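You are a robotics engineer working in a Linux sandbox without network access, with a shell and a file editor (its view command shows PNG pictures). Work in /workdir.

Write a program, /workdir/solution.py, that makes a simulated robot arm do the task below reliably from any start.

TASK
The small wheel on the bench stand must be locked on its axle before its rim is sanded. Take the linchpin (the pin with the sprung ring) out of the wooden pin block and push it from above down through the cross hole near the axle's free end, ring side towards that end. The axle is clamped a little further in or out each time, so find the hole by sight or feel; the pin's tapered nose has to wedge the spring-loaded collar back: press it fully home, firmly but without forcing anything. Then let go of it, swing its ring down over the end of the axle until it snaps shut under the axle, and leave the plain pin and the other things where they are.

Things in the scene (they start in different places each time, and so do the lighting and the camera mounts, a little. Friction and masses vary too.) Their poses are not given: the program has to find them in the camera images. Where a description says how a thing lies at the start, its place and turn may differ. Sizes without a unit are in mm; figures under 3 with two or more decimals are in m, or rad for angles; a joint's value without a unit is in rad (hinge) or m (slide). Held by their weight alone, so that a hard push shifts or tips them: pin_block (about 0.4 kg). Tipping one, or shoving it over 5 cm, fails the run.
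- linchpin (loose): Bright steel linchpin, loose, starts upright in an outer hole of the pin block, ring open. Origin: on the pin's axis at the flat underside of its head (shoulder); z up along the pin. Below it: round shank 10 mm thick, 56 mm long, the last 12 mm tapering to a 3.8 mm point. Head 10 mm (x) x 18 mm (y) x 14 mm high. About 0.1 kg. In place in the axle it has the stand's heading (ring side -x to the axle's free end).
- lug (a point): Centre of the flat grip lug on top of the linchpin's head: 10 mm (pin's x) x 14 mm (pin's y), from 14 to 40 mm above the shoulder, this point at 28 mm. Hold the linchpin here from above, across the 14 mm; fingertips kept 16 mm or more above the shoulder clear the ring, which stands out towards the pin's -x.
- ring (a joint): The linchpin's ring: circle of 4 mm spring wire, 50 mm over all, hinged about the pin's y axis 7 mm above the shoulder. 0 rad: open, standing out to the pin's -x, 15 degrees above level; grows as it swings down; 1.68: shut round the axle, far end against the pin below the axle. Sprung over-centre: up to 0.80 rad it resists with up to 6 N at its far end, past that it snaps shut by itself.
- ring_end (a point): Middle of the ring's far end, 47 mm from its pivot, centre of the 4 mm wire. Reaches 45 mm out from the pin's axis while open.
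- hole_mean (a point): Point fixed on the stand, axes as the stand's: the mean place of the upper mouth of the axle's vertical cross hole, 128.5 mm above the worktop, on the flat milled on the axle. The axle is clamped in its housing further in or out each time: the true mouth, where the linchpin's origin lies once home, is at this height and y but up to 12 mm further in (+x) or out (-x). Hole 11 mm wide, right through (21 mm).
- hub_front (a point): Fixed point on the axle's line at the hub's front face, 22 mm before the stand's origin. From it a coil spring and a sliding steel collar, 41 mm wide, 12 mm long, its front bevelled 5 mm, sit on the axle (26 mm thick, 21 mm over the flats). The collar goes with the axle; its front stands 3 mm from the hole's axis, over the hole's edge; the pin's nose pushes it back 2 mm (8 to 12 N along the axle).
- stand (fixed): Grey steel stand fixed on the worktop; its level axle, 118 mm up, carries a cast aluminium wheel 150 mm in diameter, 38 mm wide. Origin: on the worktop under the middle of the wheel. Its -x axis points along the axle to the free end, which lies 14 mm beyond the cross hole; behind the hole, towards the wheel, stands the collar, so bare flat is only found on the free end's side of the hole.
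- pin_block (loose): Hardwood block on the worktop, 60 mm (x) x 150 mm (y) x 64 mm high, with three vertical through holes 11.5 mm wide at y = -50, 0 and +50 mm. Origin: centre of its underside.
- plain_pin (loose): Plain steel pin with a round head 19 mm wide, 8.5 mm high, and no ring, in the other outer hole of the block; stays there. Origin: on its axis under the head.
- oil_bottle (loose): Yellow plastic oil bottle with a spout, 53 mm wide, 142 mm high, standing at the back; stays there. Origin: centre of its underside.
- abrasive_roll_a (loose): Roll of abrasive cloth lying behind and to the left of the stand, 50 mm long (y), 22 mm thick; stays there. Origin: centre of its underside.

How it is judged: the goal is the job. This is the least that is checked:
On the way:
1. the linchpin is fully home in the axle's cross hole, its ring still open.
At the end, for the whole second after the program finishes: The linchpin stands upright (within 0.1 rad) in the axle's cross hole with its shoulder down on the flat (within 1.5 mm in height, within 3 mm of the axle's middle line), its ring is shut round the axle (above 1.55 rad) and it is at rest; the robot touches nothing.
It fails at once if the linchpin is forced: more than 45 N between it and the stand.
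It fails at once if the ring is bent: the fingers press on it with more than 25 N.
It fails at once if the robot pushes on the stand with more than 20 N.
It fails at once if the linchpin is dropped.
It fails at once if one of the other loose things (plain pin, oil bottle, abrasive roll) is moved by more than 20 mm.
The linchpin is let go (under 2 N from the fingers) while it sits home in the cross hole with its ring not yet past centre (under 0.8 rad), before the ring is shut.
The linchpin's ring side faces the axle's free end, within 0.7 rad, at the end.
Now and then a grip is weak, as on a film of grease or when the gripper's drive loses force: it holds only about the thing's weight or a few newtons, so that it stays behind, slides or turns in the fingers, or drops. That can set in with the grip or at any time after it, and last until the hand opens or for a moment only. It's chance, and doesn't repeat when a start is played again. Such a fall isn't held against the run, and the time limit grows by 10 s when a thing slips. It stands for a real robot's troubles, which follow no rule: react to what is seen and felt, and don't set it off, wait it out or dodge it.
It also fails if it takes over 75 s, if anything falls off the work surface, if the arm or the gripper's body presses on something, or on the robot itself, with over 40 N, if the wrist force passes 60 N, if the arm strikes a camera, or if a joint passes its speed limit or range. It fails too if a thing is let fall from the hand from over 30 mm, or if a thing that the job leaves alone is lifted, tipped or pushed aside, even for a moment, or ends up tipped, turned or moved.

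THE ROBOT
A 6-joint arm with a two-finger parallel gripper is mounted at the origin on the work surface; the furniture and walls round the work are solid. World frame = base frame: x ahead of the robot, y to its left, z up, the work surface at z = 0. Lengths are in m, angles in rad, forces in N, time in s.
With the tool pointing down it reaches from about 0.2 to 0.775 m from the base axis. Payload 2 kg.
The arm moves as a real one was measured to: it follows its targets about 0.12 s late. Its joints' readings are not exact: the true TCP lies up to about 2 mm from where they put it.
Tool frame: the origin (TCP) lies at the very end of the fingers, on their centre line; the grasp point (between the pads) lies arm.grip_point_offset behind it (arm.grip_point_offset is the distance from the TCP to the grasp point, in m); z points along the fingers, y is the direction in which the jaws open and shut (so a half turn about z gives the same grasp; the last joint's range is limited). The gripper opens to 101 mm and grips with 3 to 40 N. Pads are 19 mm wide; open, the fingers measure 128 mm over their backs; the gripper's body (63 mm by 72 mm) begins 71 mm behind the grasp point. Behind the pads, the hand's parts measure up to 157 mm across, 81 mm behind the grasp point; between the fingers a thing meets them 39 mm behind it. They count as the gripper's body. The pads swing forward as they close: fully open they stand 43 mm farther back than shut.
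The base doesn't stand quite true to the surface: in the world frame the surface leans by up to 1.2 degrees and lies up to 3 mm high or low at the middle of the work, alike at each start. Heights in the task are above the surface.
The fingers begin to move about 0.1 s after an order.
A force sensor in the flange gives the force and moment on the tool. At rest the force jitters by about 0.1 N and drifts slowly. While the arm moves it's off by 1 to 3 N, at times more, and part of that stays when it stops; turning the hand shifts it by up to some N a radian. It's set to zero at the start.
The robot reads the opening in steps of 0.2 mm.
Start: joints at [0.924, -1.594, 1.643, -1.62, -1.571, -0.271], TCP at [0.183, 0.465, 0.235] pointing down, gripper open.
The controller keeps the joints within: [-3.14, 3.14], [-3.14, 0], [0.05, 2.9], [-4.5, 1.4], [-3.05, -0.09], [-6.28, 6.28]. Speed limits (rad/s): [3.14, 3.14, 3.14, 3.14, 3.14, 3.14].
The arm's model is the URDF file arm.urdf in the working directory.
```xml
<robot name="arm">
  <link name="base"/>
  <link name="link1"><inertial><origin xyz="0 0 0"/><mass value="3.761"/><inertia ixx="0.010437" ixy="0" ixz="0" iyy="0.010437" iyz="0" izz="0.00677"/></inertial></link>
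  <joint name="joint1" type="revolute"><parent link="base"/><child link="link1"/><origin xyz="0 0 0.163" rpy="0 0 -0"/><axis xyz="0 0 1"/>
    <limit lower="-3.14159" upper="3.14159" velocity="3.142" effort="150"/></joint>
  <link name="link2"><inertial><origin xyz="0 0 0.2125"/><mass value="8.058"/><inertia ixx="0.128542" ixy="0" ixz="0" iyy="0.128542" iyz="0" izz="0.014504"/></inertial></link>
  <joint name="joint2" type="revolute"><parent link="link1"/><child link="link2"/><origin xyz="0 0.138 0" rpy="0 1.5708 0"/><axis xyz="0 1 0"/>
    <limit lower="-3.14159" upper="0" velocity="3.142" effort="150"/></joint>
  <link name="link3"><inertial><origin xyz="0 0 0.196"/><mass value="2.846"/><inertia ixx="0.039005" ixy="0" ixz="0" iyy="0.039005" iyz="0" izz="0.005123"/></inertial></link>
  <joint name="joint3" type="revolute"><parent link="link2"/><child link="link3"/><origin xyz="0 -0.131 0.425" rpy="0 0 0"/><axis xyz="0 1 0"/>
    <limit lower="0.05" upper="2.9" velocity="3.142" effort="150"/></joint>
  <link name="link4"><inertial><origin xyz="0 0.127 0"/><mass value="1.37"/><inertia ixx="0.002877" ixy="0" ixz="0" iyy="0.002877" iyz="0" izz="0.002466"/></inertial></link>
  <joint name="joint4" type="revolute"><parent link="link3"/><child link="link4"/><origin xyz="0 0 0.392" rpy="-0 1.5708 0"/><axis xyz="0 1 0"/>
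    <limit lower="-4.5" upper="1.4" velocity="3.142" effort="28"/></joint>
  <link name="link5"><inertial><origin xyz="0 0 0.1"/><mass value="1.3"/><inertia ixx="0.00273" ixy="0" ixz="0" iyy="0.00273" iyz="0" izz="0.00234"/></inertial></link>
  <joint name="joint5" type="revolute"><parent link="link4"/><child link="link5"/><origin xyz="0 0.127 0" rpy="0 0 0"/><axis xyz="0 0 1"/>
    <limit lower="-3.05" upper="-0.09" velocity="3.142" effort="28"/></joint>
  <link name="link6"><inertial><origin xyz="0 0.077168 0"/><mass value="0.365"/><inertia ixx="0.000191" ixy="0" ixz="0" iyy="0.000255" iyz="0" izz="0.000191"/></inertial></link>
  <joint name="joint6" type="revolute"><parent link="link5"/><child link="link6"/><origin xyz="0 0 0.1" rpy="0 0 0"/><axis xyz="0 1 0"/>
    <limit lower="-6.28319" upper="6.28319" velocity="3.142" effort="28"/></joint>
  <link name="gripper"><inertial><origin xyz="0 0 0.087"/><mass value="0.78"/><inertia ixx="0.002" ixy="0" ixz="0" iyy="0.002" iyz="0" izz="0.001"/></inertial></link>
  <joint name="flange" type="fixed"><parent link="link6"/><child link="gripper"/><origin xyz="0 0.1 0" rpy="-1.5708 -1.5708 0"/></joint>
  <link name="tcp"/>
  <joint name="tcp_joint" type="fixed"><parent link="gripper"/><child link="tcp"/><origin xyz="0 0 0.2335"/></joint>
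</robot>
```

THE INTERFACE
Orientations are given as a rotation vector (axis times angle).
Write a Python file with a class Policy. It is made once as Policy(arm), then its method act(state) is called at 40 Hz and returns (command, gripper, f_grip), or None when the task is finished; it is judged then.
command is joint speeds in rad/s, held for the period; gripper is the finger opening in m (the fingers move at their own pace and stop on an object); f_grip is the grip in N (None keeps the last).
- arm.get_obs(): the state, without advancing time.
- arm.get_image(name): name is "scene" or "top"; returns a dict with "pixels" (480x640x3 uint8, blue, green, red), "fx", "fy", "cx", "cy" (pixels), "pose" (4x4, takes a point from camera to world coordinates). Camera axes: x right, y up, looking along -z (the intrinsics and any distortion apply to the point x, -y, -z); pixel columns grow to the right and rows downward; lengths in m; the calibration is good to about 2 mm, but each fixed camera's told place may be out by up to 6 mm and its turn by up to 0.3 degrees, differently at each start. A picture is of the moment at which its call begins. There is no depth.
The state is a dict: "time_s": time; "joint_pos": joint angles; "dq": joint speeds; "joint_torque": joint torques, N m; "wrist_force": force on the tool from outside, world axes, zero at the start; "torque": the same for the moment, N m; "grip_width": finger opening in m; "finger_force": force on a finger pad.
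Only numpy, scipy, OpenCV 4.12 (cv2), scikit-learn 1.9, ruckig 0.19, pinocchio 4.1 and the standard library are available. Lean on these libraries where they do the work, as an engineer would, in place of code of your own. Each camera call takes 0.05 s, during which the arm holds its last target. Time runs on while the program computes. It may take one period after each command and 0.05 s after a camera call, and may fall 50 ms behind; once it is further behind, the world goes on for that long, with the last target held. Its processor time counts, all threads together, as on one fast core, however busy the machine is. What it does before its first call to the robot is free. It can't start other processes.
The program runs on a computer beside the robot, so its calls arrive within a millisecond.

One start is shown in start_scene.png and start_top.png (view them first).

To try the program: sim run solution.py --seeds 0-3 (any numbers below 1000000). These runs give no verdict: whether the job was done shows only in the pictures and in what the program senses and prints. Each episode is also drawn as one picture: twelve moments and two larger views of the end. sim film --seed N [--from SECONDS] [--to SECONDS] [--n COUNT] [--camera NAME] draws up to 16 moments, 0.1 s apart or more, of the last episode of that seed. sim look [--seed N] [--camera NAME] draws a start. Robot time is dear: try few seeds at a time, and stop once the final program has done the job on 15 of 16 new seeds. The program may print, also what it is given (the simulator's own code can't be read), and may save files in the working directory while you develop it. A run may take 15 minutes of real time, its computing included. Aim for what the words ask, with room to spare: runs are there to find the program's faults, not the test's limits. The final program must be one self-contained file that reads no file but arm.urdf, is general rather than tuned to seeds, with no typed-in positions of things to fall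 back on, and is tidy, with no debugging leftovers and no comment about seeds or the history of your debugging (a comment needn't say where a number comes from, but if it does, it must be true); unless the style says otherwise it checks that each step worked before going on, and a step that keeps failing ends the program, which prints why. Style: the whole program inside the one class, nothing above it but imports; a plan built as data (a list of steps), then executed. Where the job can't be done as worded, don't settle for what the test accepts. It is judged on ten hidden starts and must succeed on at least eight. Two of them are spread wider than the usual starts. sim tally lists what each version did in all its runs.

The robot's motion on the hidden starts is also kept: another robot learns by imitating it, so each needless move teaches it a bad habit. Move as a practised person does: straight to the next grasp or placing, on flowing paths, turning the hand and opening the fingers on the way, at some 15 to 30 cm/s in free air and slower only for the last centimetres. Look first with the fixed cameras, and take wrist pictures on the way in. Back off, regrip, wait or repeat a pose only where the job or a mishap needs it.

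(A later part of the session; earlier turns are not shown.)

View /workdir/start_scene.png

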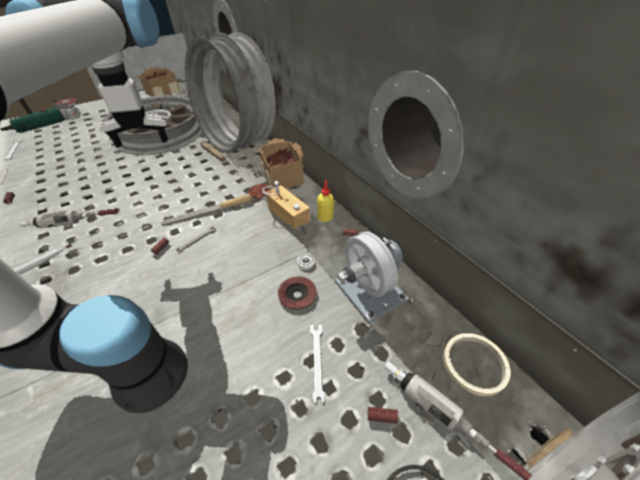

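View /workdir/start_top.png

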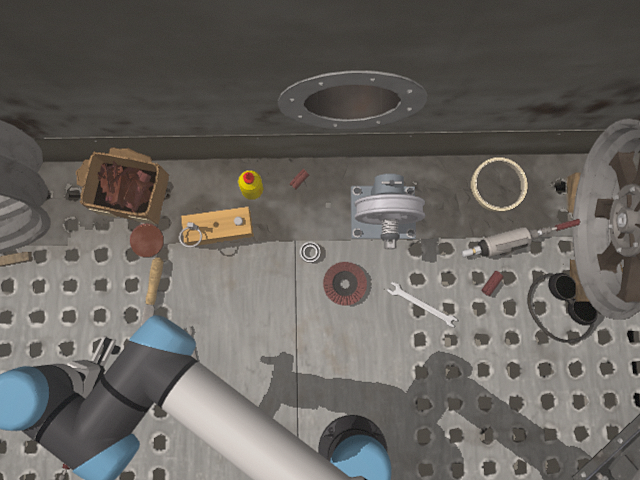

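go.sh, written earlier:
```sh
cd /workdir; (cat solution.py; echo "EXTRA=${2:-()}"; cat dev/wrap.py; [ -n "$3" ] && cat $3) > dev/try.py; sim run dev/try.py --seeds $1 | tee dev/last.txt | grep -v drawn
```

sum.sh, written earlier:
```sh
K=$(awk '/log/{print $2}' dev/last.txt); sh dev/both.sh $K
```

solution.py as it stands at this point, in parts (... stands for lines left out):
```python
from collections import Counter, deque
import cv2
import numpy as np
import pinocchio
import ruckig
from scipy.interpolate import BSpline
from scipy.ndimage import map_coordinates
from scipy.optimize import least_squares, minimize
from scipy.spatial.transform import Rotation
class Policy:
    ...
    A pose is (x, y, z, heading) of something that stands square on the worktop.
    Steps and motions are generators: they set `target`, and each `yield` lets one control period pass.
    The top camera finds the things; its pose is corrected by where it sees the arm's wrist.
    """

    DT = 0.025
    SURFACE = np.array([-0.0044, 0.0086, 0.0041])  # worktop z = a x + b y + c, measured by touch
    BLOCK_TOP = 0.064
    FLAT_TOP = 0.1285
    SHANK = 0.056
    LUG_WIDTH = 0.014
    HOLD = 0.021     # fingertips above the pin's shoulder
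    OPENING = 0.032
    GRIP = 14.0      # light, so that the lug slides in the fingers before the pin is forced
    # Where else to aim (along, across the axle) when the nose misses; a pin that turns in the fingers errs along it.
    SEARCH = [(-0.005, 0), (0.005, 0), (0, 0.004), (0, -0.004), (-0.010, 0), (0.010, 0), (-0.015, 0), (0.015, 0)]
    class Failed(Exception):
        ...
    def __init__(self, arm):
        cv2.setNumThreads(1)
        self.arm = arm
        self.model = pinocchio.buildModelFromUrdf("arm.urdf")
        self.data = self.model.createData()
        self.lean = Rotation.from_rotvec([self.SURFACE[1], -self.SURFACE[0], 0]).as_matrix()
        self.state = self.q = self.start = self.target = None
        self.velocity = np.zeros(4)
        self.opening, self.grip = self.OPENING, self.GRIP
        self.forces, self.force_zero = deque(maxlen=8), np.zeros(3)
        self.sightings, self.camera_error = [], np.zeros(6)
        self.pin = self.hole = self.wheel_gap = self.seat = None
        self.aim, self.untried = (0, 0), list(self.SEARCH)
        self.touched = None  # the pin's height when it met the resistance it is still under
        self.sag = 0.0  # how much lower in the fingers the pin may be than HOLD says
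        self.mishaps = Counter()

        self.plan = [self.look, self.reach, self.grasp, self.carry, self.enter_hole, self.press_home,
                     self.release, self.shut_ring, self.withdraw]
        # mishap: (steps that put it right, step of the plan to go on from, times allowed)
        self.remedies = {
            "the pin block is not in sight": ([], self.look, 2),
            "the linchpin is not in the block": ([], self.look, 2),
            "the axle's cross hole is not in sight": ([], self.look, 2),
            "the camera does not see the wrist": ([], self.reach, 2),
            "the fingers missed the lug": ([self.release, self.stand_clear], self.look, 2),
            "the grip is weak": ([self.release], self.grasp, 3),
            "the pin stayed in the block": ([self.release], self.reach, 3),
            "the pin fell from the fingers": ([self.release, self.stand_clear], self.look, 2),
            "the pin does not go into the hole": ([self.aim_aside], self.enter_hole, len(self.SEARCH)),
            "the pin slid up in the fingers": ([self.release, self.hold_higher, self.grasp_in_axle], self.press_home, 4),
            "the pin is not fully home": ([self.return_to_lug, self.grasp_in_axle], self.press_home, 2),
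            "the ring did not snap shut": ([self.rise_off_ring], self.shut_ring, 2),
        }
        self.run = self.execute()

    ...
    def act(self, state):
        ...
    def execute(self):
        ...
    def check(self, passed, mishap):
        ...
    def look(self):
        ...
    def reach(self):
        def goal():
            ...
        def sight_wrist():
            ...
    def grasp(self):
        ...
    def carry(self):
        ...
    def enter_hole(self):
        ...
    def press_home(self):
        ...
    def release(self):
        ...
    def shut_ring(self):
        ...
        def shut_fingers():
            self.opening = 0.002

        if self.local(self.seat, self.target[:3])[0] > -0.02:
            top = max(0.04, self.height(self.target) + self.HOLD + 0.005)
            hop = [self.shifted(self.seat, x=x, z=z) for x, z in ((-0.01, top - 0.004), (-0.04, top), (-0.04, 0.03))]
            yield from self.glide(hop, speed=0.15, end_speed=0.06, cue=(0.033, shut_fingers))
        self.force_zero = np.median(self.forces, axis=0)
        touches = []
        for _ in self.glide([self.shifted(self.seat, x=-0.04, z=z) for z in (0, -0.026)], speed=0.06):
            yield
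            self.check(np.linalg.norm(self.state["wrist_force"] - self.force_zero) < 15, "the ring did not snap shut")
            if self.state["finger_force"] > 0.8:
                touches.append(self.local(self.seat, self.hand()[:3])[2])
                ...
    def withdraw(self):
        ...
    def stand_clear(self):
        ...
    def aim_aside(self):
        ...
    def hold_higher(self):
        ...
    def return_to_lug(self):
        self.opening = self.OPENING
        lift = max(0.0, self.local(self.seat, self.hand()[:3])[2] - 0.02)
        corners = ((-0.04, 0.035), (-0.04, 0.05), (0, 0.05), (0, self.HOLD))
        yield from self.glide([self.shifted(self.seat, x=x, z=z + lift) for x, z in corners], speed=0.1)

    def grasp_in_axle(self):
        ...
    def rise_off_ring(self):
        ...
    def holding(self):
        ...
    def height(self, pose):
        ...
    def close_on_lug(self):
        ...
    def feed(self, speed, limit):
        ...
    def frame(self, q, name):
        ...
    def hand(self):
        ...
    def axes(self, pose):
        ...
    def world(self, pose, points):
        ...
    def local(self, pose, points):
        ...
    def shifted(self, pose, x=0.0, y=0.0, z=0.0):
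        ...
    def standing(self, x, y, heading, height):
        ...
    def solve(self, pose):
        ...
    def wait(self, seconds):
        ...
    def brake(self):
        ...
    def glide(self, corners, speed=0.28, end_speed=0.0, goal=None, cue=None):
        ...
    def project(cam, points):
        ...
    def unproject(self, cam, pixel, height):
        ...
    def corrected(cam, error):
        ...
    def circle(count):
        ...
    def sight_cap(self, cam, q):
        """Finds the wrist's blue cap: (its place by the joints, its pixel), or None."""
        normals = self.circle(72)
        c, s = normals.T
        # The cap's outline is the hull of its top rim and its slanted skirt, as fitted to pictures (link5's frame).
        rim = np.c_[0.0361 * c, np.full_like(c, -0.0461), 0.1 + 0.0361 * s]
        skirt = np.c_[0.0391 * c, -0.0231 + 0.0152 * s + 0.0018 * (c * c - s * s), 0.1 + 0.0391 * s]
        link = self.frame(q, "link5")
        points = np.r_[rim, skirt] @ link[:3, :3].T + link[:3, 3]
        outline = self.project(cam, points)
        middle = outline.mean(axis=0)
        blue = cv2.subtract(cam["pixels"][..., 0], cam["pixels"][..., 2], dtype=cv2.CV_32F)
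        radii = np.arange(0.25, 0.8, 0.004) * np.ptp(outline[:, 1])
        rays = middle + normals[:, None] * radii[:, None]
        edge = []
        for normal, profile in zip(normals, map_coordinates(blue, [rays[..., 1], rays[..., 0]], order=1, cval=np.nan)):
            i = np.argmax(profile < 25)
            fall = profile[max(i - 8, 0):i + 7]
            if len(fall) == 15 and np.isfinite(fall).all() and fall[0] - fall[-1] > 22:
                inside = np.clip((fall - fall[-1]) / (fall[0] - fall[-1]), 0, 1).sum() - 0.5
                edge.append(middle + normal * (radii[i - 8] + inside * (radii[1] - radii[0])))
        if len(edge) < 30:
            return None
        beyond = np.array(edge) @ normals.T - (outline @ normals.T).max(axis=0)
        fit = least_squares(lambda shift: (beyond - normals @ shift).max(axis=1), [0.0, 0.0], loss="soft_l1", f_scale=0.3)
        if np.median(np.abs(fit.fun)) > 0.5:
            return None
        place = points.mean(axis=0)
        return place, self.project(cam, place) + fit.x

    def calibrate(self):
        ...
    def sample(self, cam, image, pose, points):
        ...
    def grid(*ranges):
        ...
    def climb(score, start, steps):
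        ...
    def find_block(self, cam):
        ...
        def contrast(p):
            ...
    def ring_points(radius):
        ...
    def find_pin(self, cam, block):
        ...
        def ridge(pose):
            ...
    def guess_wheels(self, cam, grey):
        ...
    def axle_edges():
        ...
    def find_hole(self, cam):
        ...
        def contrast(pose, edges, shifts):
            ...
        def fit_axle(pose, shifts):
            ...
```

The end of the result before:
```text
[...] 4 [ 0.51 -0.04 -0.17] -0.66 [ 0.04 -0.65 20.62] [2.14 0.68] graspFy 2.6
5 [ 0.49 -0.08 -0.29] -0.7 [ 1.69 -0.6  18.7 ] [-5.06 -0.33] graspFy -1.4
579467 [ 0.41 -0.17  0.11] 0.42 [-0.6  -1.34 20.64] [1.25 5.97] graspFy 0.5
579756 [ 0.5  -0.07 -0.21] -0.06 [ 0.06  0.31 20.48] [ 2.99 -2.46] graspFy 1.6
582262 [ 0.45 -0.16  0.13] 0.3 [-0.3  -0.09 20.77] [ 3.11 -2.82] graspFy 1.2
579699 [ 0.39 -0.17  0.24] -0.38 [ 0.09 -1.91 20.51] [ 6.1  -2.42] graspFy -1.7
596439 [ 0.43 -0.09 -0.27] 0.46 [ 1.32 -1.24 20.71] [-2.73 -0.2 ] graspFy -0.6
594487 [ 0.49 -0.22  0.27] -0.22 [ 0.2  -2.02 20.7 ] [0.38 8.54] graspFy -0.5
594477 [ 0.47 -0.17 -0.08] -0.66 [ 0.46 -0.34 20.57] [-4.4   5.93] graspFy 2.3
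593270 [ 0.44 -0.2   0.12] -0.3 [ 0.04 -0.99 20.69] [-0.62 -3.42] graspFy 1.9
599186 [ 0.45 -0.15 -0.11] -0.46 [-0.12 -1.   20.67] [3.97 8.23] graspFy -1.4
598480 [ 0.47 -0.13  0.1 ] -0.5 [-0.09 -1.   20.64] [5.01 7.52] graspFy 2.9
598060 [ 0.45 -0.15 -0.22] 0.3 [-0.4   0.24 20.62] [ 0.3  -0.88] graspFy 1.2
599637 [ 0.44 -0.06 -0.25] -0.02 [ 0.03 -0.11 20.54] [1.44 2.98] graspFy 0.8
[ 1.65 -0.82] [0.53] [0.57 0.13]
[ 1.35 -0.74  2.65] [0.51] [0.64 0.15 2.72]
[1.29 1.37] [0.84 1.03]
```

```bash
cd /workdir; python - <<'E'
s=open('solution.py').read()
s=s.replace("    BLOCK_TOP = 0.064\n","    CAP_BIAS = np.array([0.0014, -0.0007, 0])      # mean error of aiming by the wrist's cap, measured by touch\n    BLOCK_TOP = 0.064\n")
s=s.replace("return place, self.project(cam, place) + fit.x","return place + self.CAP_BIAS, self.project(cam, place) + fit.x")
s=s.replace("link[:3, :3].T + link[:3, 3]\n","link[:3, :3].T + link[:3, 3] + self.CAP_BIAS\n").replace("return place + self.CAP_BIAS,","return place,")
open('solution.py','w').write(s)
E
cat > dev/f_many.py <<'E'
_Q=Policy
class Policy(_Q):
    def find_pin(s,cam,b):
        p=super().find_pin(cam,b); return p if s.mishaps else s.shifted(p,x=.022)
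    def act(s,st):
        c=super().act(st)
        if c and s.step.__name__=='grasp' and len(s.mishaps)==1: c=(c[0],c[1],3.)
        return c
    def press_home(s):
        if "the pin is not fully home" in s.mishaps: yield from super().press_home(); return
        for _ in super().press_home():
            yield
            if s.height(s.hand())<.007: break
        s.seat=np.r_[s.hand()[:2],s.hole[2:]]
E
sh dev/go.sh 7 '("x",)' dev/f_many.py; sh dev/sum.sh
```

View /workdir/dev/b.png

```text
seed 7: ran (23.18 s, 0.41 s of it while the program computed)
  peaks (forces smoothed over 0.04 s; joint_speed as a share of its limit): {'wrist_N': 22.57, 'joint_speed': 0.22}
  printed:
    In grasp: the fingers missed the lug; going on from look.
    In grasp: the grip is weak; going on from grasp.
    In shut_ring: the pin is not fully home; going on from press_home.
    The linchpin is home and its ring is shut.
    log 614357
1 run
614357 end [ 0.69 -0.66 19.34] hole [ 0.5  -0.02  0.13 -0.22] w 0.0132 t 12.8 18.9
```

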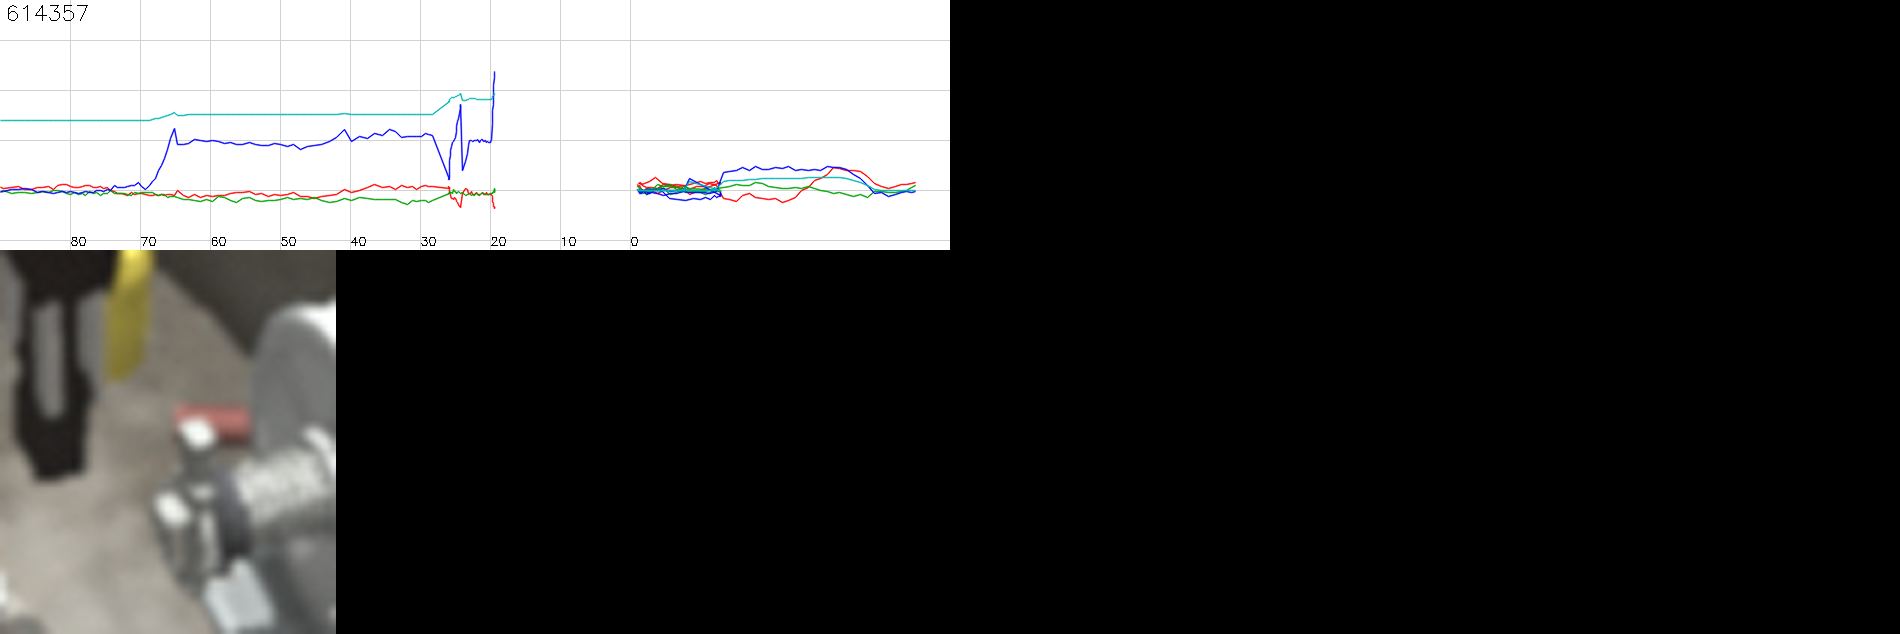

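```bash
cd /workdir; sed -i 's/self.hand()\[:3\])\[2\] - 0.02)/self.hand()[:3])[2] - 0.0185)/' solution.py; sim run solution.py --seeds 2000-2007 | grep -v printed | tee dev/f1.txt; sim run solution.py --seeds 2008-2015 | grep -v printed | tee dev/f2.txt
python - <<'E'
import cv2,numpy as np,re
F=[l.split()[-1] for f in('dev/f1.txt','dev/f2.txt') for l in open(f) if 'drawn' in l]
T=[]
for f in F:
    im=cv2.imread(f)[675:,600:][170:320,280:450]; im=cv2.convertScaleAbs(cv2.resize(im,None,fx=2.8,fy=2.8,interpolation=cv2.INTER_CUBIC),alpha=1.6); cv2.putText(im,f[-8:-4],(5,20),0,.7,(0,255,255));T.append(im)
cv2.imwrite('dev/a.png',np.vstack([np.hstack(T[i:i+4]) for i in range(0,16,4)]))
E
```

View /workdir/dev/a.png

```text
seed 2000: ran (12.79 s, 0.29 s of it while the program computed)
  peaks (forces smoothed over 0.04 s; joint_speed as a share of its limit): {'wrist_N': 21.9, 'joint_speed': 0.22}
    The linchpin is home and its ring is shut.
seed 2001: ran (13.45 s, 0.28 s of it while the program computed)
  peaks (forces smoothed over 0.04 s; joint_speed as a share of its limit): {'wrist_N': 21.35, 'joint_speed': 0.22}
    The linchpin is home and its ring is shut.
seed 2002: ran (12.6 s, 0.23 s of it while the program computed)
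  peaks (forces smoothed over 0.04 s; joint_speed as a share of its limit): {'wrist_N': 22.83, 'joint_speed': 0.32}
    The linchpin is home and its ring is shut.
seed 2003: ran (13.28 s, 0.23 s of it while the program computed)
  peaks (forces smoothed over 0.04 s; joint_speed as a share of its limit): {'wrist_N': 22.01, 'joint_speed': 0.45}
    The linchpin is home and its ring is shut.
seed 2004: ran (13.63 s, 0.21 s of it while the program computed)
  peaks (forces smoothed over 0.04 s; joint_speed as a share of its limit): {'wrist_N': 23.1, 'joint_speed': 0.27}
    The linchpin is home and its ring is shut.
seed 2005: ran (12.87 s, 0.24 s of it while the program computed)
  peaks (forces smoothed over 0.04 s; joint_speed as a share of its limit): {'wrist_N': 22.44, 'joint_speed': 0.27}
    The linchpin is home and its ring is shut.
seed 2006: ran (12.97 s, 0.24 s of it while the program computed)
  peaks (forces smoothed over 0.04 s; joint_speed as a share of its limit): {'wrist_N': 22.03, 'joint_speed': 0.22}
    The linchpin is home and its ring is shut.
seed 2007: ran (12.67 s, 0.22 s of it while the program computed)
  peaks (forces smoothed over 0.04 s; joint_speed as a share of its limit): {'wrist_N': 22.4, 'joint_speed': 0.27}
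    The linchpin is home and its ring is shut.
seed 2000 drawn, picture: /workdir/pics/film_47_2000.png
seed 2001 drawn, picture: /workdir/pics/film_47_2001.png
seed 2002 drawn, picture: /workdir/pics/film_47_2002.png
seed 2003 drawn, picture: /workdir/pics/film_47_2003.png
seed 2004 drawn, picture: /workdir/pics/film_47_2004.png
seed 2005 drawn, picture: /workdir/pics/film_47_2005.png
seed 2006 drawn, picture: /workdir/pics/film_47_2006.png
seed 2007 drawn, picture: /workdir/pics/film_47_2007.png
8 run
seed 2008: ran (12.77 s, 0.25 s of it while the program computed)
  peaks (forces smoothed over 0.04 s; joint_speed as a share of its limit): {'wrist_N': 22.09, 'joint_speed': 0.22}
    The linchpin is home and its ring is shut.
seed 2009: ran (12.51 s, 0.23 s of it while the program computed)
  peaks (forces smoothed over 0.04 s; joint_speed as a share of its limit): {'wrist_N': 22.02, 'joint_speed': 0.29}
    The linchpin is home and its ring is shut.
seed 2010: ran (12.89 s, 0.14 s of it while the program computed)
  peaks (forces smoothed over 0.04 s; joint_speed as a share of its limit): {'wrist_N': 23.19, 'joint_speed': 0.22}
    The linchpin is home and its ring is shut.
seed 2011: ran (13.03 s, 0.23 s of it while the program computed)
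  peaks (forces smoothed over 0.04 s; joint_speed as a share of its limit): {'wrist_N': 22.49, 'joint_speed': 0.22}
    The linchpin is home and its ring is shut.
seed 2012: ran (12.95 s, 0.23 s of it while the program computed)
  peaks (forces smoothed over 0.04 s; joint_speed as a share of its limit): {'wrist_N': 23.67, 'joint_speed': 0.22}
    The linchpin is home and its ring is shut.
seed 2013: ran (13.23 s, 0.28 s of it while the program computed)
  peaks (forces smoothed over 0.04 s; joint_speed as a share of its limit): {'wrist_N': 23.23, 'joint_speed': 0.22}
    The linchpin is home and its ring is shut.
seed 2014: ran (13.09 s, 0.17 s of it while the program computed)
  peaks (forces smoothed over 0.04 s; joint_speed as a share of its limit): {'wrist_N': 21.63, 'joint_speed': 0.22}
    The linchpin is home and its ring is shut.
seed 2015: ran (13.5 s, 0.23 s of it while the program computed)
  peaks (forces smoothed over 0.04 s; joint_speed as a share of its limit): {'wrist_N': 22.76, 'joint_speed': 0.22}
    The linchpin is home and its ring is shut.
seed 2008 drawn, picture: /workdir/pics/film_55_2008.png
seed 2009 drawn, picture: /workdir/pics/film_55_2009.png
seed 2010 drawn, picture: /workdir/pics/film_55_2010.png
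seed 2011 drawn, picture: /workdir/pics/film_55_2011.png
seed 2012 drawn, picture: /workdir/pics/film_55_2012.png
seed 2013 drawn, picture: /workdir/pics/film_55_2013.png
seed 2014 drawn, picture: /workdir/pics/film_55_2014.png
seed 2015 drawn, picture: /workdir/pics/film_55_2015.png
8 run
```

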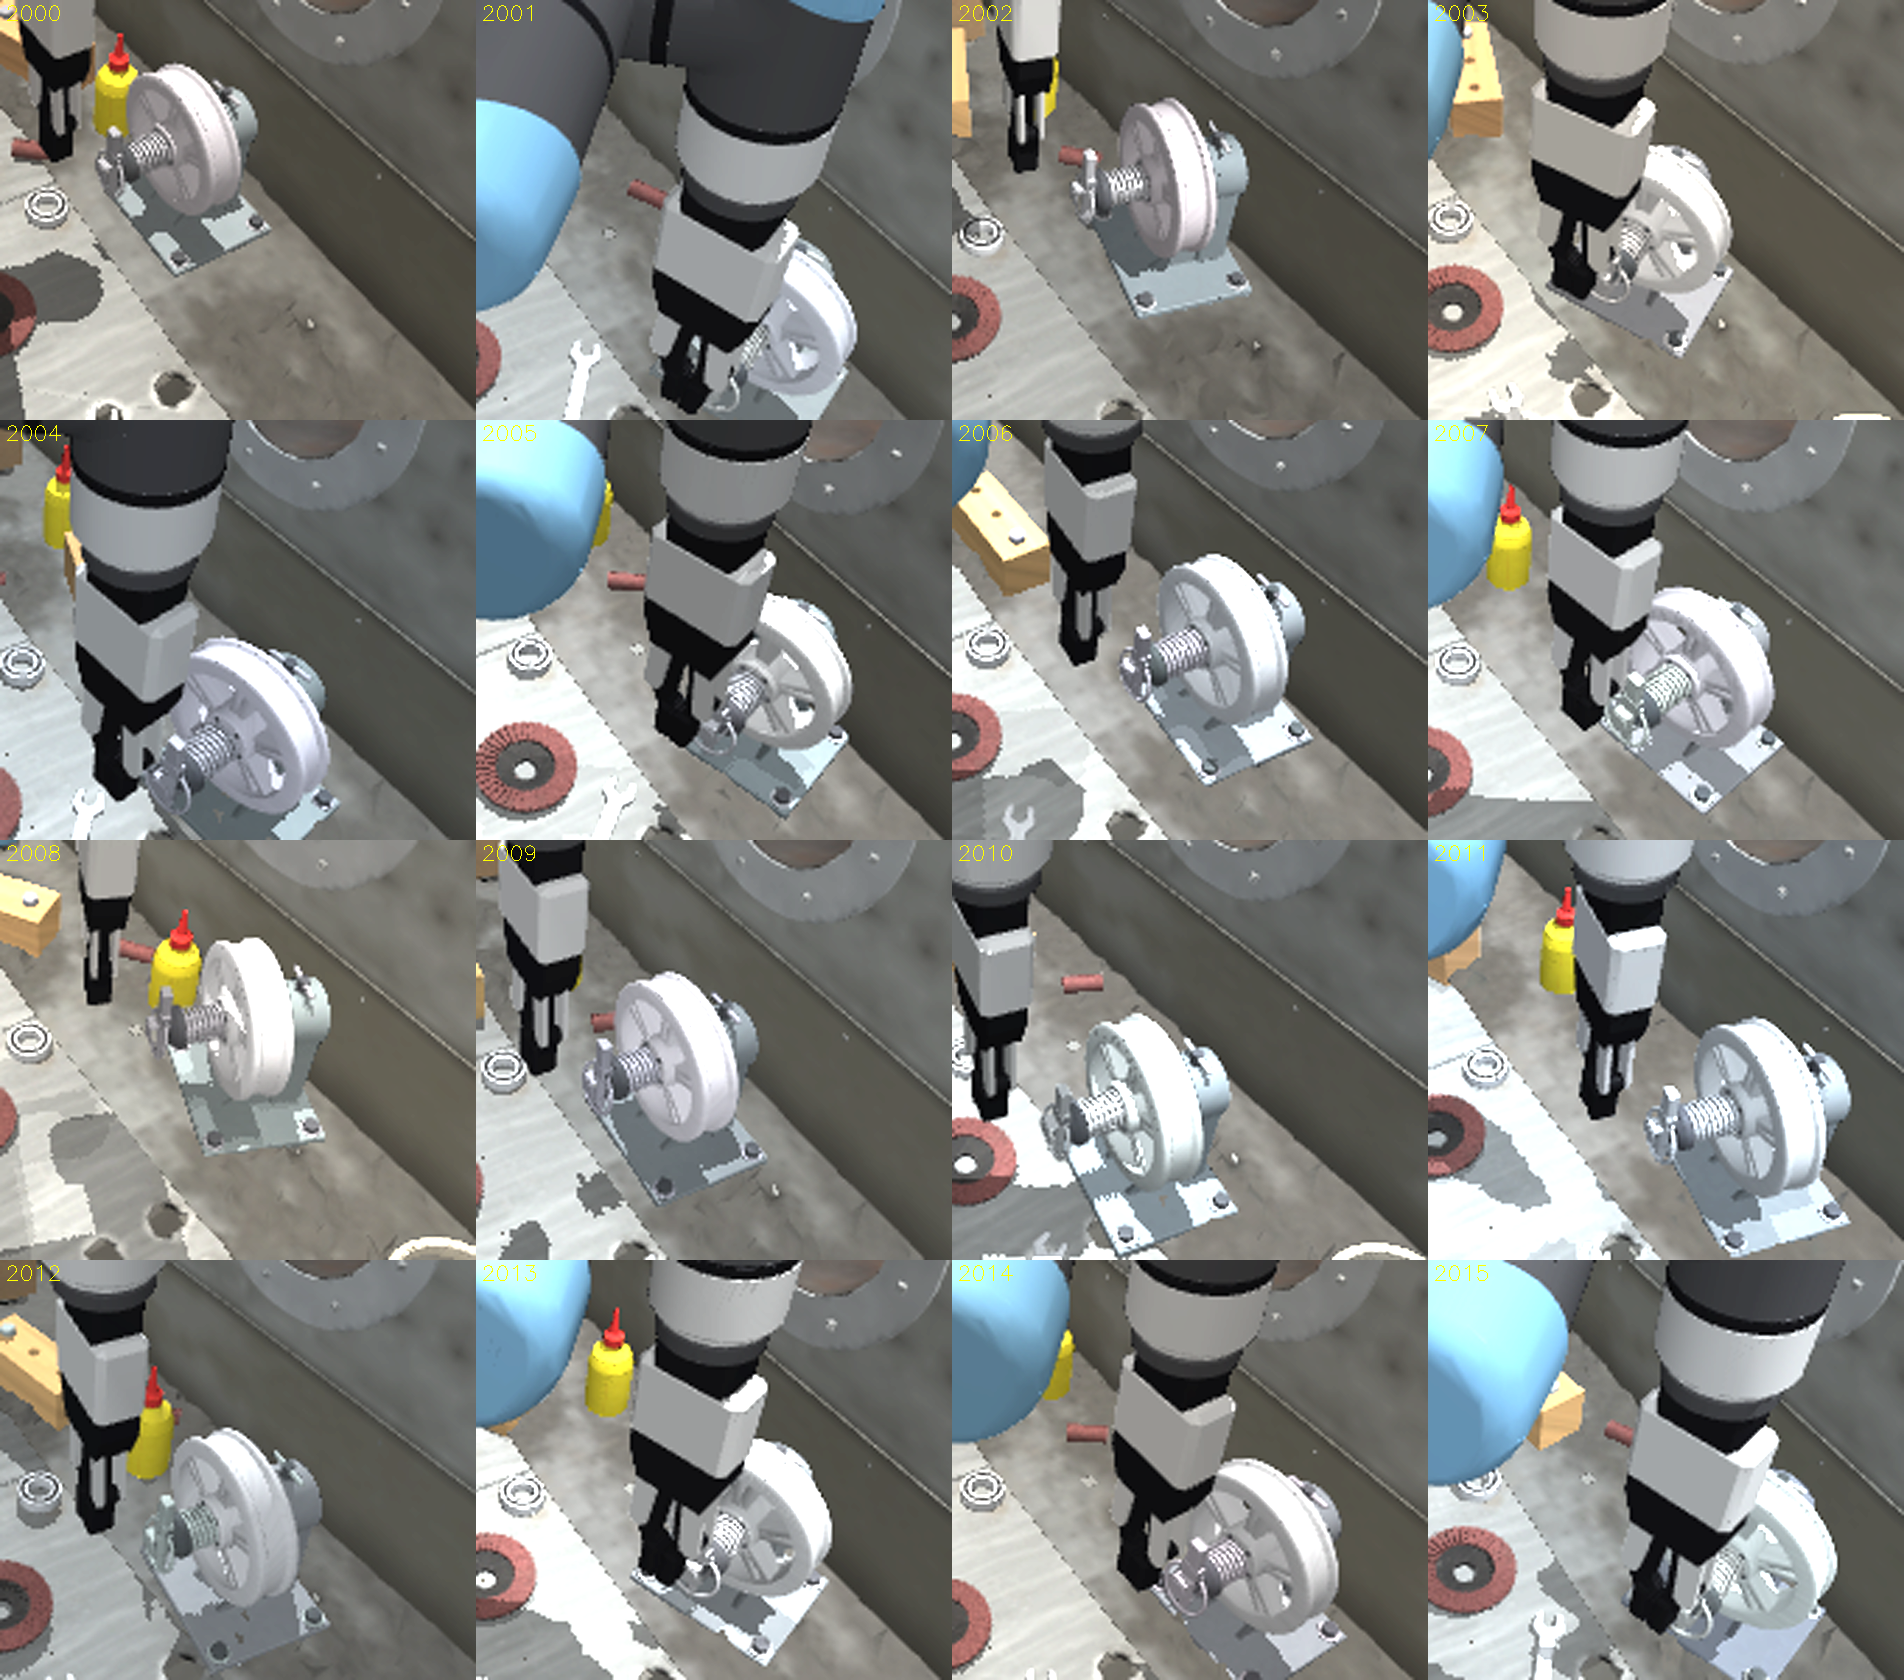

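```bash
cd /workdir; sed -n 1,275p solution.py; grep -n -i "dbg\|seed\|open(" solution.py; sim tally | tail -25
```

```text
from collections import Counter, deque

import cv2
import numpy as np
import pinocchio
import ruckig
from scipy.interpolate import BSpline
from scipy.ndimage import map_coordinates
from scipy.optimize import least_squares, minimize
from scipy.spatial.transform import Rotation


class Policy:
    """Moves the linchpin from its block into the axle's cross hole and shuts its ring.

    A pose is (x, y, z, heading) of something that stands square on the worktop.
    Steps and motions are generators: they set `target`, and each `yield` lets one control period pass.
    The top camera finds the things; its pose is corrected by where it sees the arm's wrist.
    """

    DT = 0.025
    SURFACE = np.array([-0.0044, 0.0086, 0.0041])  # worktop z = a x + b y + c, measured by touch
    CAP_BIAS = np.array([0.0014, -0.0007, 0])      # mean error of aiming by the wrist's cap, measured by touch
    BLOCK_TOP = 0.064
    FLAT_TOP = 0.1285
    SHANK = 0.056
    LUG_WIDTH = 0.014
    HOLD = 0.021     # fingertips above the pin's shoulder
    OPENING = 0.032
    GRIP = 14.0      # light, so that the lug slides in the fingers before the pin is forced
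    # Where else to aim (along, across the axle) when the nose misses; a pin that turns in the fingers errs along it.
    SEARCH = [(-0.005, 0), (0.005, 0), (0, 0.004), (0, -0.004), (-0.010, 0), (0.010, 0), (-0.015, 0), (0.015, 0)]

    class Failed(Exception):
        """A step's check did not pass; the message names the mishap."""

    def __init__(self, arm):
        cv2.setNumThreads(1)
        self.arm = arm
        self.model = pinocchio.buildModelFromUrdf("arm.urdf")
        self.data = self.model.createData()
        self.lean = Rotation.from_rotvec([self.SURFACE[1], -self.SURFACE[0], 0]).as_matrix()
        self.state = self.q = self.start = self.target = None
        self.velocity = np.zeros(4)
        self.opening, self.grip = self.OPENING, self.GRIP
        self.forces, self.force_zero = deque(maxlen=8), np.zeros(3)
        self.sightings, self.camera_error = [], np.zeros(6)
        self.pin = self.hole = self.wheel_gap = self.seat = None
        self.aim, self.untried = (0, 0), list(self.SEARCH)
        self.touched = None  # the pin's height when it met the resistance it is still under
        self.sag = 0.0  # how much lower in the fingers the pin may be than HOLD says
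        self.mishaps = Counter()

        self.plan = [self.look, self.reach, self.grasp, self.carry, self.enter_hole, self.press_home,
                     self.release, self.shut_ring, self.withdraw]
        # mishap: (steps that put it right, step of the plan to go on from, times allowed)
        self.remedies = {
            "the pin block is not in sight": ([], self.look, 2),
            "the linchpin is not in the block": ([], self.look, 2),
            "the axle's cross hole is not in sight": ([], self.look, 2),
            "the camera does not see the wrist": ([], self.reach, 2),
            "the fingers missed the lug": ([self.release, self.stand_clear], self.look, 2),
            "the grip is weak": ([self.release], self.grasp, 3),
            "the pin stayed in the block": ([self.release], self.reach, 3),
            "the pin fell from the fingers": ([self.release, self.stand_clear], self.look, 2),
            "the pin does not go into the hole": ([self.aim_aside], self.enter_hole, len(self.SEARCH)),
            "the pin slid up in the fingers": ([self.release, self.hold_higher, self.grasp_in_axle], self.press_home, 4),
            "the pin is not fully home": ([self.return_to_lug, self.grasp_in_axle], self.press_home, 2),
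            "the ring did not snap shut": ([self.rise_off_ring], self.shut_ring, 2),
        }
        self.run = self.execute()

    # ------------------------------------------------------------------ execution

    def act(self, state):
        self.state = state
        self.forces.append(state["wrist_force"])
        if self.q is None:
            self.q, self.start, self.target = state["joint_pos"].copy(), self.hand(), self.hand()
        before = self.target.copy()
        if next(self.run, "done") == "done":
            return None
        self.velocity = (self.target - before) / self.DT
        speeds = np.clip((self.solve(self.target) - self.q) / self.DT, -2.5, 2.5)
        self.q = self.q + speeds * self.DT
        return speeds, self.opening, self.grip

    def execute(self):
        steps = deque(self.plan)
        while steps:
            self.step = steps.popleft()
            try:
                yield from self.step()
            except self.Failed as failure:
                mishap = str(failure)
                self.mishaps[mishap] += 1
                remedy, resume, allowed = self.remedies.get(mishap, ([], None, 0))
                yield from self.brake()
                if self.mishaps[mishap] > allowed:
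                    print(f"Giving up in {self.step.__name__}: {mishap}.")
                    return
                print(f"In {self.step.__name__}: {mishap}; going on from {resume.__name__}.")
                steps = deque(remedy + self.plan[self.plan.index(resume):])
        print("The linchpin is home and its ring is shut.")

    def check(self, passed, mishap):
        if not passed:
            raise self.Failed(mishap)

    # ------------------------------------------------------------------ steps

    def look(self):
        cam = self.calibrate()
        self.pin = self.find_pin(cam, self.find_block(cam))
        self.hole, self.wheel_gap = self.find_hole(cam)
        yield

    def reach(self):
        def goal():
            return self.shifted(self.pin, z=self.HOLD)

        def sight_wrist():
            self.calibrate()
            self.check(self.sightings, "the camera does not see the wrist")

        self.opening = self.OPENING
        corners = [self.shifted(goal(), z=0.012), goal()]
        if np.linalg.norm((goal() - self.target)[:2]) > 0.02:
            over = self.shifted(goal(), z=0.10)
            corners = [self.shifted((self.target + over) / 2, z=0.01), over] + corners
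        yield from self.glide(corners, goal=goal, cue=(0.05, sight_wrist))

    def grasp(self):
        self.opening = 0.0
        yield from self.wait(0.1)
        self.calibrate()
        yield from self.close_on_lug()
        self.check(self.holding(), "the fingers missed the lug")
        self.check(self.state["finger_force"] > 0.6 * self.GRIP, "the grip is weak")

    def carry(self):
        """Straight up out of the block, over the bottle's height (and the wheel, if in the way), down to the hole."""
        start, end = self.target.copy(), self.shifted(self.hole, z=self.HOLD + self.SHANK + 0.018)
        along, across, _ = self.local(self.hole, start[:3])
        crosses_wheel = along * 0.09 > (self.wheel_gap - 0.045) * abs(across)
        down = self.shifted(end, z=0.065 if crosses_wheel else 0.03)
        up = self.shifted(start, z=down[2] - start[2])
        corners = [self.shifted(start, z=0.06), up, up + 0.3 * (down - up), up + 0.7 * (down - up), down, end]
        for _ in self.glide(corners, end_speed=0.05):
            yield
            lifted = self.hand()[2] - start[2]
            self.check(self.holding(), "the pin stayed in the block" if lifted < 0.065 else "the pin fell from the fingers")

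    def enter_hole(self):
        """Feeds the nose in until the collar drags on the shank; how early the drag sets in tells if the pin has sagged."""
        self.force_zero = np.median(self.forces, axis=0)
        self.touched, stalled = None, 0
        while self.height(self.hand()) > 0.028:
            speed = np.interp(self.height(self.target), [0.040, 0.045, 0.058, 0.072], [0.045, 0.02, 0.02, 0.05])
            push = yield from self.feed(speed, limit=22)
            if push < 3:
                self.touched = None
            elif push > 5 and self.touched is None:
                self.touched = self.height(self.hand())
            stalled = stalled + 1 if push > 18.5 else 0
            self.check(stalled < 6, "the pin does not go into the hole")
        self.check(self.touched is not None, "the pin does not go into the hole")
        self.sag = max(0.0, self.touched - 0.047)

    def press_home(self):
        """Presses until the pin stands firm; harder above the seat, where the head may catch on the collar's edge.

        A pin that slides in the fingers is pushed on by its head until it is deep enough to stand when let go.
        """
        heights = deque(maxlen=5)
        while True:
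            heights.append(self.height(self.hand()))
            self.check(heights[-1] > -0.0025, "the pin slid up in the fingers")
            speed = np.interp(self.height(self.target) - self.sag, [0.001, 0.006, 0.014], [0.007, 0.015, 0.045])
            limit = np.interp(heights[-1], [0.0005, 0.002], [22, 30])
            push = yield from self.feed(speed, limit)
            if push > limit - 3 and len(heights) == heights.maxlen and heights[0] - heights[-1] < 0.0001:
                break
        self.check(heights[-1] < 0.02, "the pin does not go into the hole")
        self.seat = np.r_[self.hand()[:2], self.hole[2:]]

    def release(self):
        self.target = self.hand()
        self.opening = 0.028
        for _ in range(40):
            yield
            if self.state["grip_width"] > self.LUG_WIDTH + 0.005:
                return
        raise self.Failed("the fingers do not open")

    def shut_ring(self):
        """Hops over to the ring's far end, shutting the fingers on the way, and strokes it down past centre."""
        def shut_fingers():
            self.opening = 0.002

        if self.local(self.seat, self.target[:3])[0] > -0.02:
            top = max(0.04, self.height(self.target) + self.HOLD + 0.005)
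            hop = [self.shifted(self.seat, x=x, z=z) for x, z in ((-0.01, top - 0.004), (-0.04, top), (-0.04, 0.03))]
            yield from self.glide(hop, speed=0.15, end_speed=0.06, cue=(0.033, shut_fingers))
        self.force_zero = np.median(self.forces, axis=0)
        touches = []
        for _ in self.glide([self.shifted(self.seat, x=-0.04, z=z) for z in (0, -0.026)], speed=0.06):
            yield
            self.check(np.linalg.norm(self.state["wrist_force"] - self.force_zero) < 15, "the ring did not snap shut")
            if self.state["finger_force"] > 0.8:
                touches.append(self.local(self.seat, self.hand()[:3])[2])
                self.check(touches[0] < 0.0235, "the pin is not fully home")
        # A ring that has gone over centre resists down to about 15 mm below the flat, then leaves the fingers.
        self.check(touches and touches[-1] < -0.006 and self.state["finger_force"] < 0.3, "the ring did not snap shut")

    def withdraw(self):
        yield from self.glide([self.shifted(self.target, x=-0.012, z=0.02), self.shifted(self.target, x=-0.025, z=0.07)])
        yield from self.wait(0.1)

    # ------------------------------------------------------------------ remedies

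    def stand_clear(self):
        """Back to the start, out of the camera's way."""
        up = self.shifted(self.target, z=max(0.01, 0.25 - self.target[2]))
        yield from self.glide([up, (up + self.start) / 2, self.start])
        yield from self.wait(0.15)

    def aim_aside(self):
        """Lifts the nose and aims anew: outwards if it stopped as high as the collar, else inwards."""
        on_collar = self.touched is not None and self.touched > self.SHANK + 0.005
        wish = self.aim[0] + (-0.005 if on_collar else 0.005)
        self.aim = min(self.untried, key=lambda aim: np.hypot(aim[0] - wish, 2 * aim[1]))
        self.untried.remove(self.aim)
        clear = max(self.height(self.hand()), self.SHANK) + 0.018
        up = self.shifted(self.target, z=clear - self.height(self.target))
        yield from self.glide([up, up, self.shifted(self.hole, *self.aim, self.HOLD + clear)], speed=0.1)
        yield from self.wait(0.1)

    def hold_higher(self):
        yield from self.glide([self.shifted(self.target, z=z) for z in (0.004, 0.008)])

    def return_to_lug(self):
        self.opening = self.OPENING
        lift = max(0.0, self.local(self.seat, self.hand()[:3])[2] - 0.0185)
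        corners = ((-0.04, 0.035), (-0.04, 0.05), (0, 0.05), (0, self.HOLD))
        yield from self.glide([self.shifted(self.seat, x=x, z=z + lift) for x, z in corners], speed=0.1)

    def grasp_in_axle(self):
        self.sag, self.grip = 0.008, 1.4 * self.GRIP
        self.force_zero = self.state["wrist_force"]
        yield from self.close_on_lug()
        self.check(self.holding(), "the lug is not found over the axle")

    def rise_off_ring(self):
        yield from self.glide([self.shifted(self.seat, x=-0.04, z=z) for z in (0.02, 0.035)], speed=0.1)

    # ------------------------------------------------------------------ touch

    def holding(self):
        return 0.009 < self.state["grip_width"] < 0.020

    def height(self, pose):
        """Height of the pin's shoulder over the flat with the hand at this pose, unless the pin has slid."""
        return self.local(self.hole, pose[:3])[2] - self.HOLD

    def close_on_lug(self):
        self.opening = 0.0
        for _ in range(24):
            yield
            if self.state["finger_force"] > 0.7 * self.GRIP:
                return

    def feed(self, speed, limit):
        """One period of pushing the pin down, easing off near the force limit and giving way sideways."""
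        force = (self.state["wrist_force"] - self.force_zero) @ self.axes(self.target)
versions 1-5: 18 runs
version 6, dev/try.py: 1 runs, on seeds 3; peak wrist force 26 N, highest fall 0 mm, largest shift of a thing to be left alone 0 mm
version 7, dev/try.py: 1 runs, on seeds 1; peak wrist force 25 N, highest fall 0 mm, largest shift of a thing to be left alone 0 mm
version 8, dev/try.py: 1 runs, on seeds 4; peak wrist force 30 N, highest fall 0 mm, largest shift of a thing to be left alone 0 mm
version 9, dev/try.py: 1 runs, on seeds 5; peak wrist force 37 N, highest fall 0 mm, largest shift of a thing to be left alone 0 mm
version 10, dev/try.py: 1 runs, on seeds 1; peak wrist force 22 N, highest fall 36 mm, largest shift of a thing to be left alone 0 mm
version 11, dev/try.py: 1 runs, on seeds 5; peak wrist force 23 N, highest fall 0 mm, largest shift of a thing to be left alone 0 mm
version 12, dev/try.py: 1 runs, on seeds 6; peak wrist force 23 N, highest fall 0 mm, largest shift of a thing to be left alone 0 mm
version 13, dev/try.py: 1 runs, on seeds 1; peak wrist force 29 N, highest fall 0 mm, largest shift of a thing to be left alone 0 mm
version 14, dev/try.py: 4 runs, on seeds 111,140,151,162; peak wrist force 24 N, highest fall 0 mm, largest shift of a thing to be left alone 0 mm
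version 15, dev/try.py: 8 runs, on seeds 1000-1007; peak wrist force 24 N, highest fall 0 mm, largest shift of a thing to be left alone 0 mm
version 16, dev/try.py: 1 runs, on seeds 7; peak wrist force 23 N, highest fall 0 mm, largest shift of a thing to be left alone 0 mm
version 17, solution.py as it stands: 16 runs, on seeds 2000-2015; peak wrist force 24 N, highest fall 0 mm, largest shift of a thing to be left alone 1 mm
```

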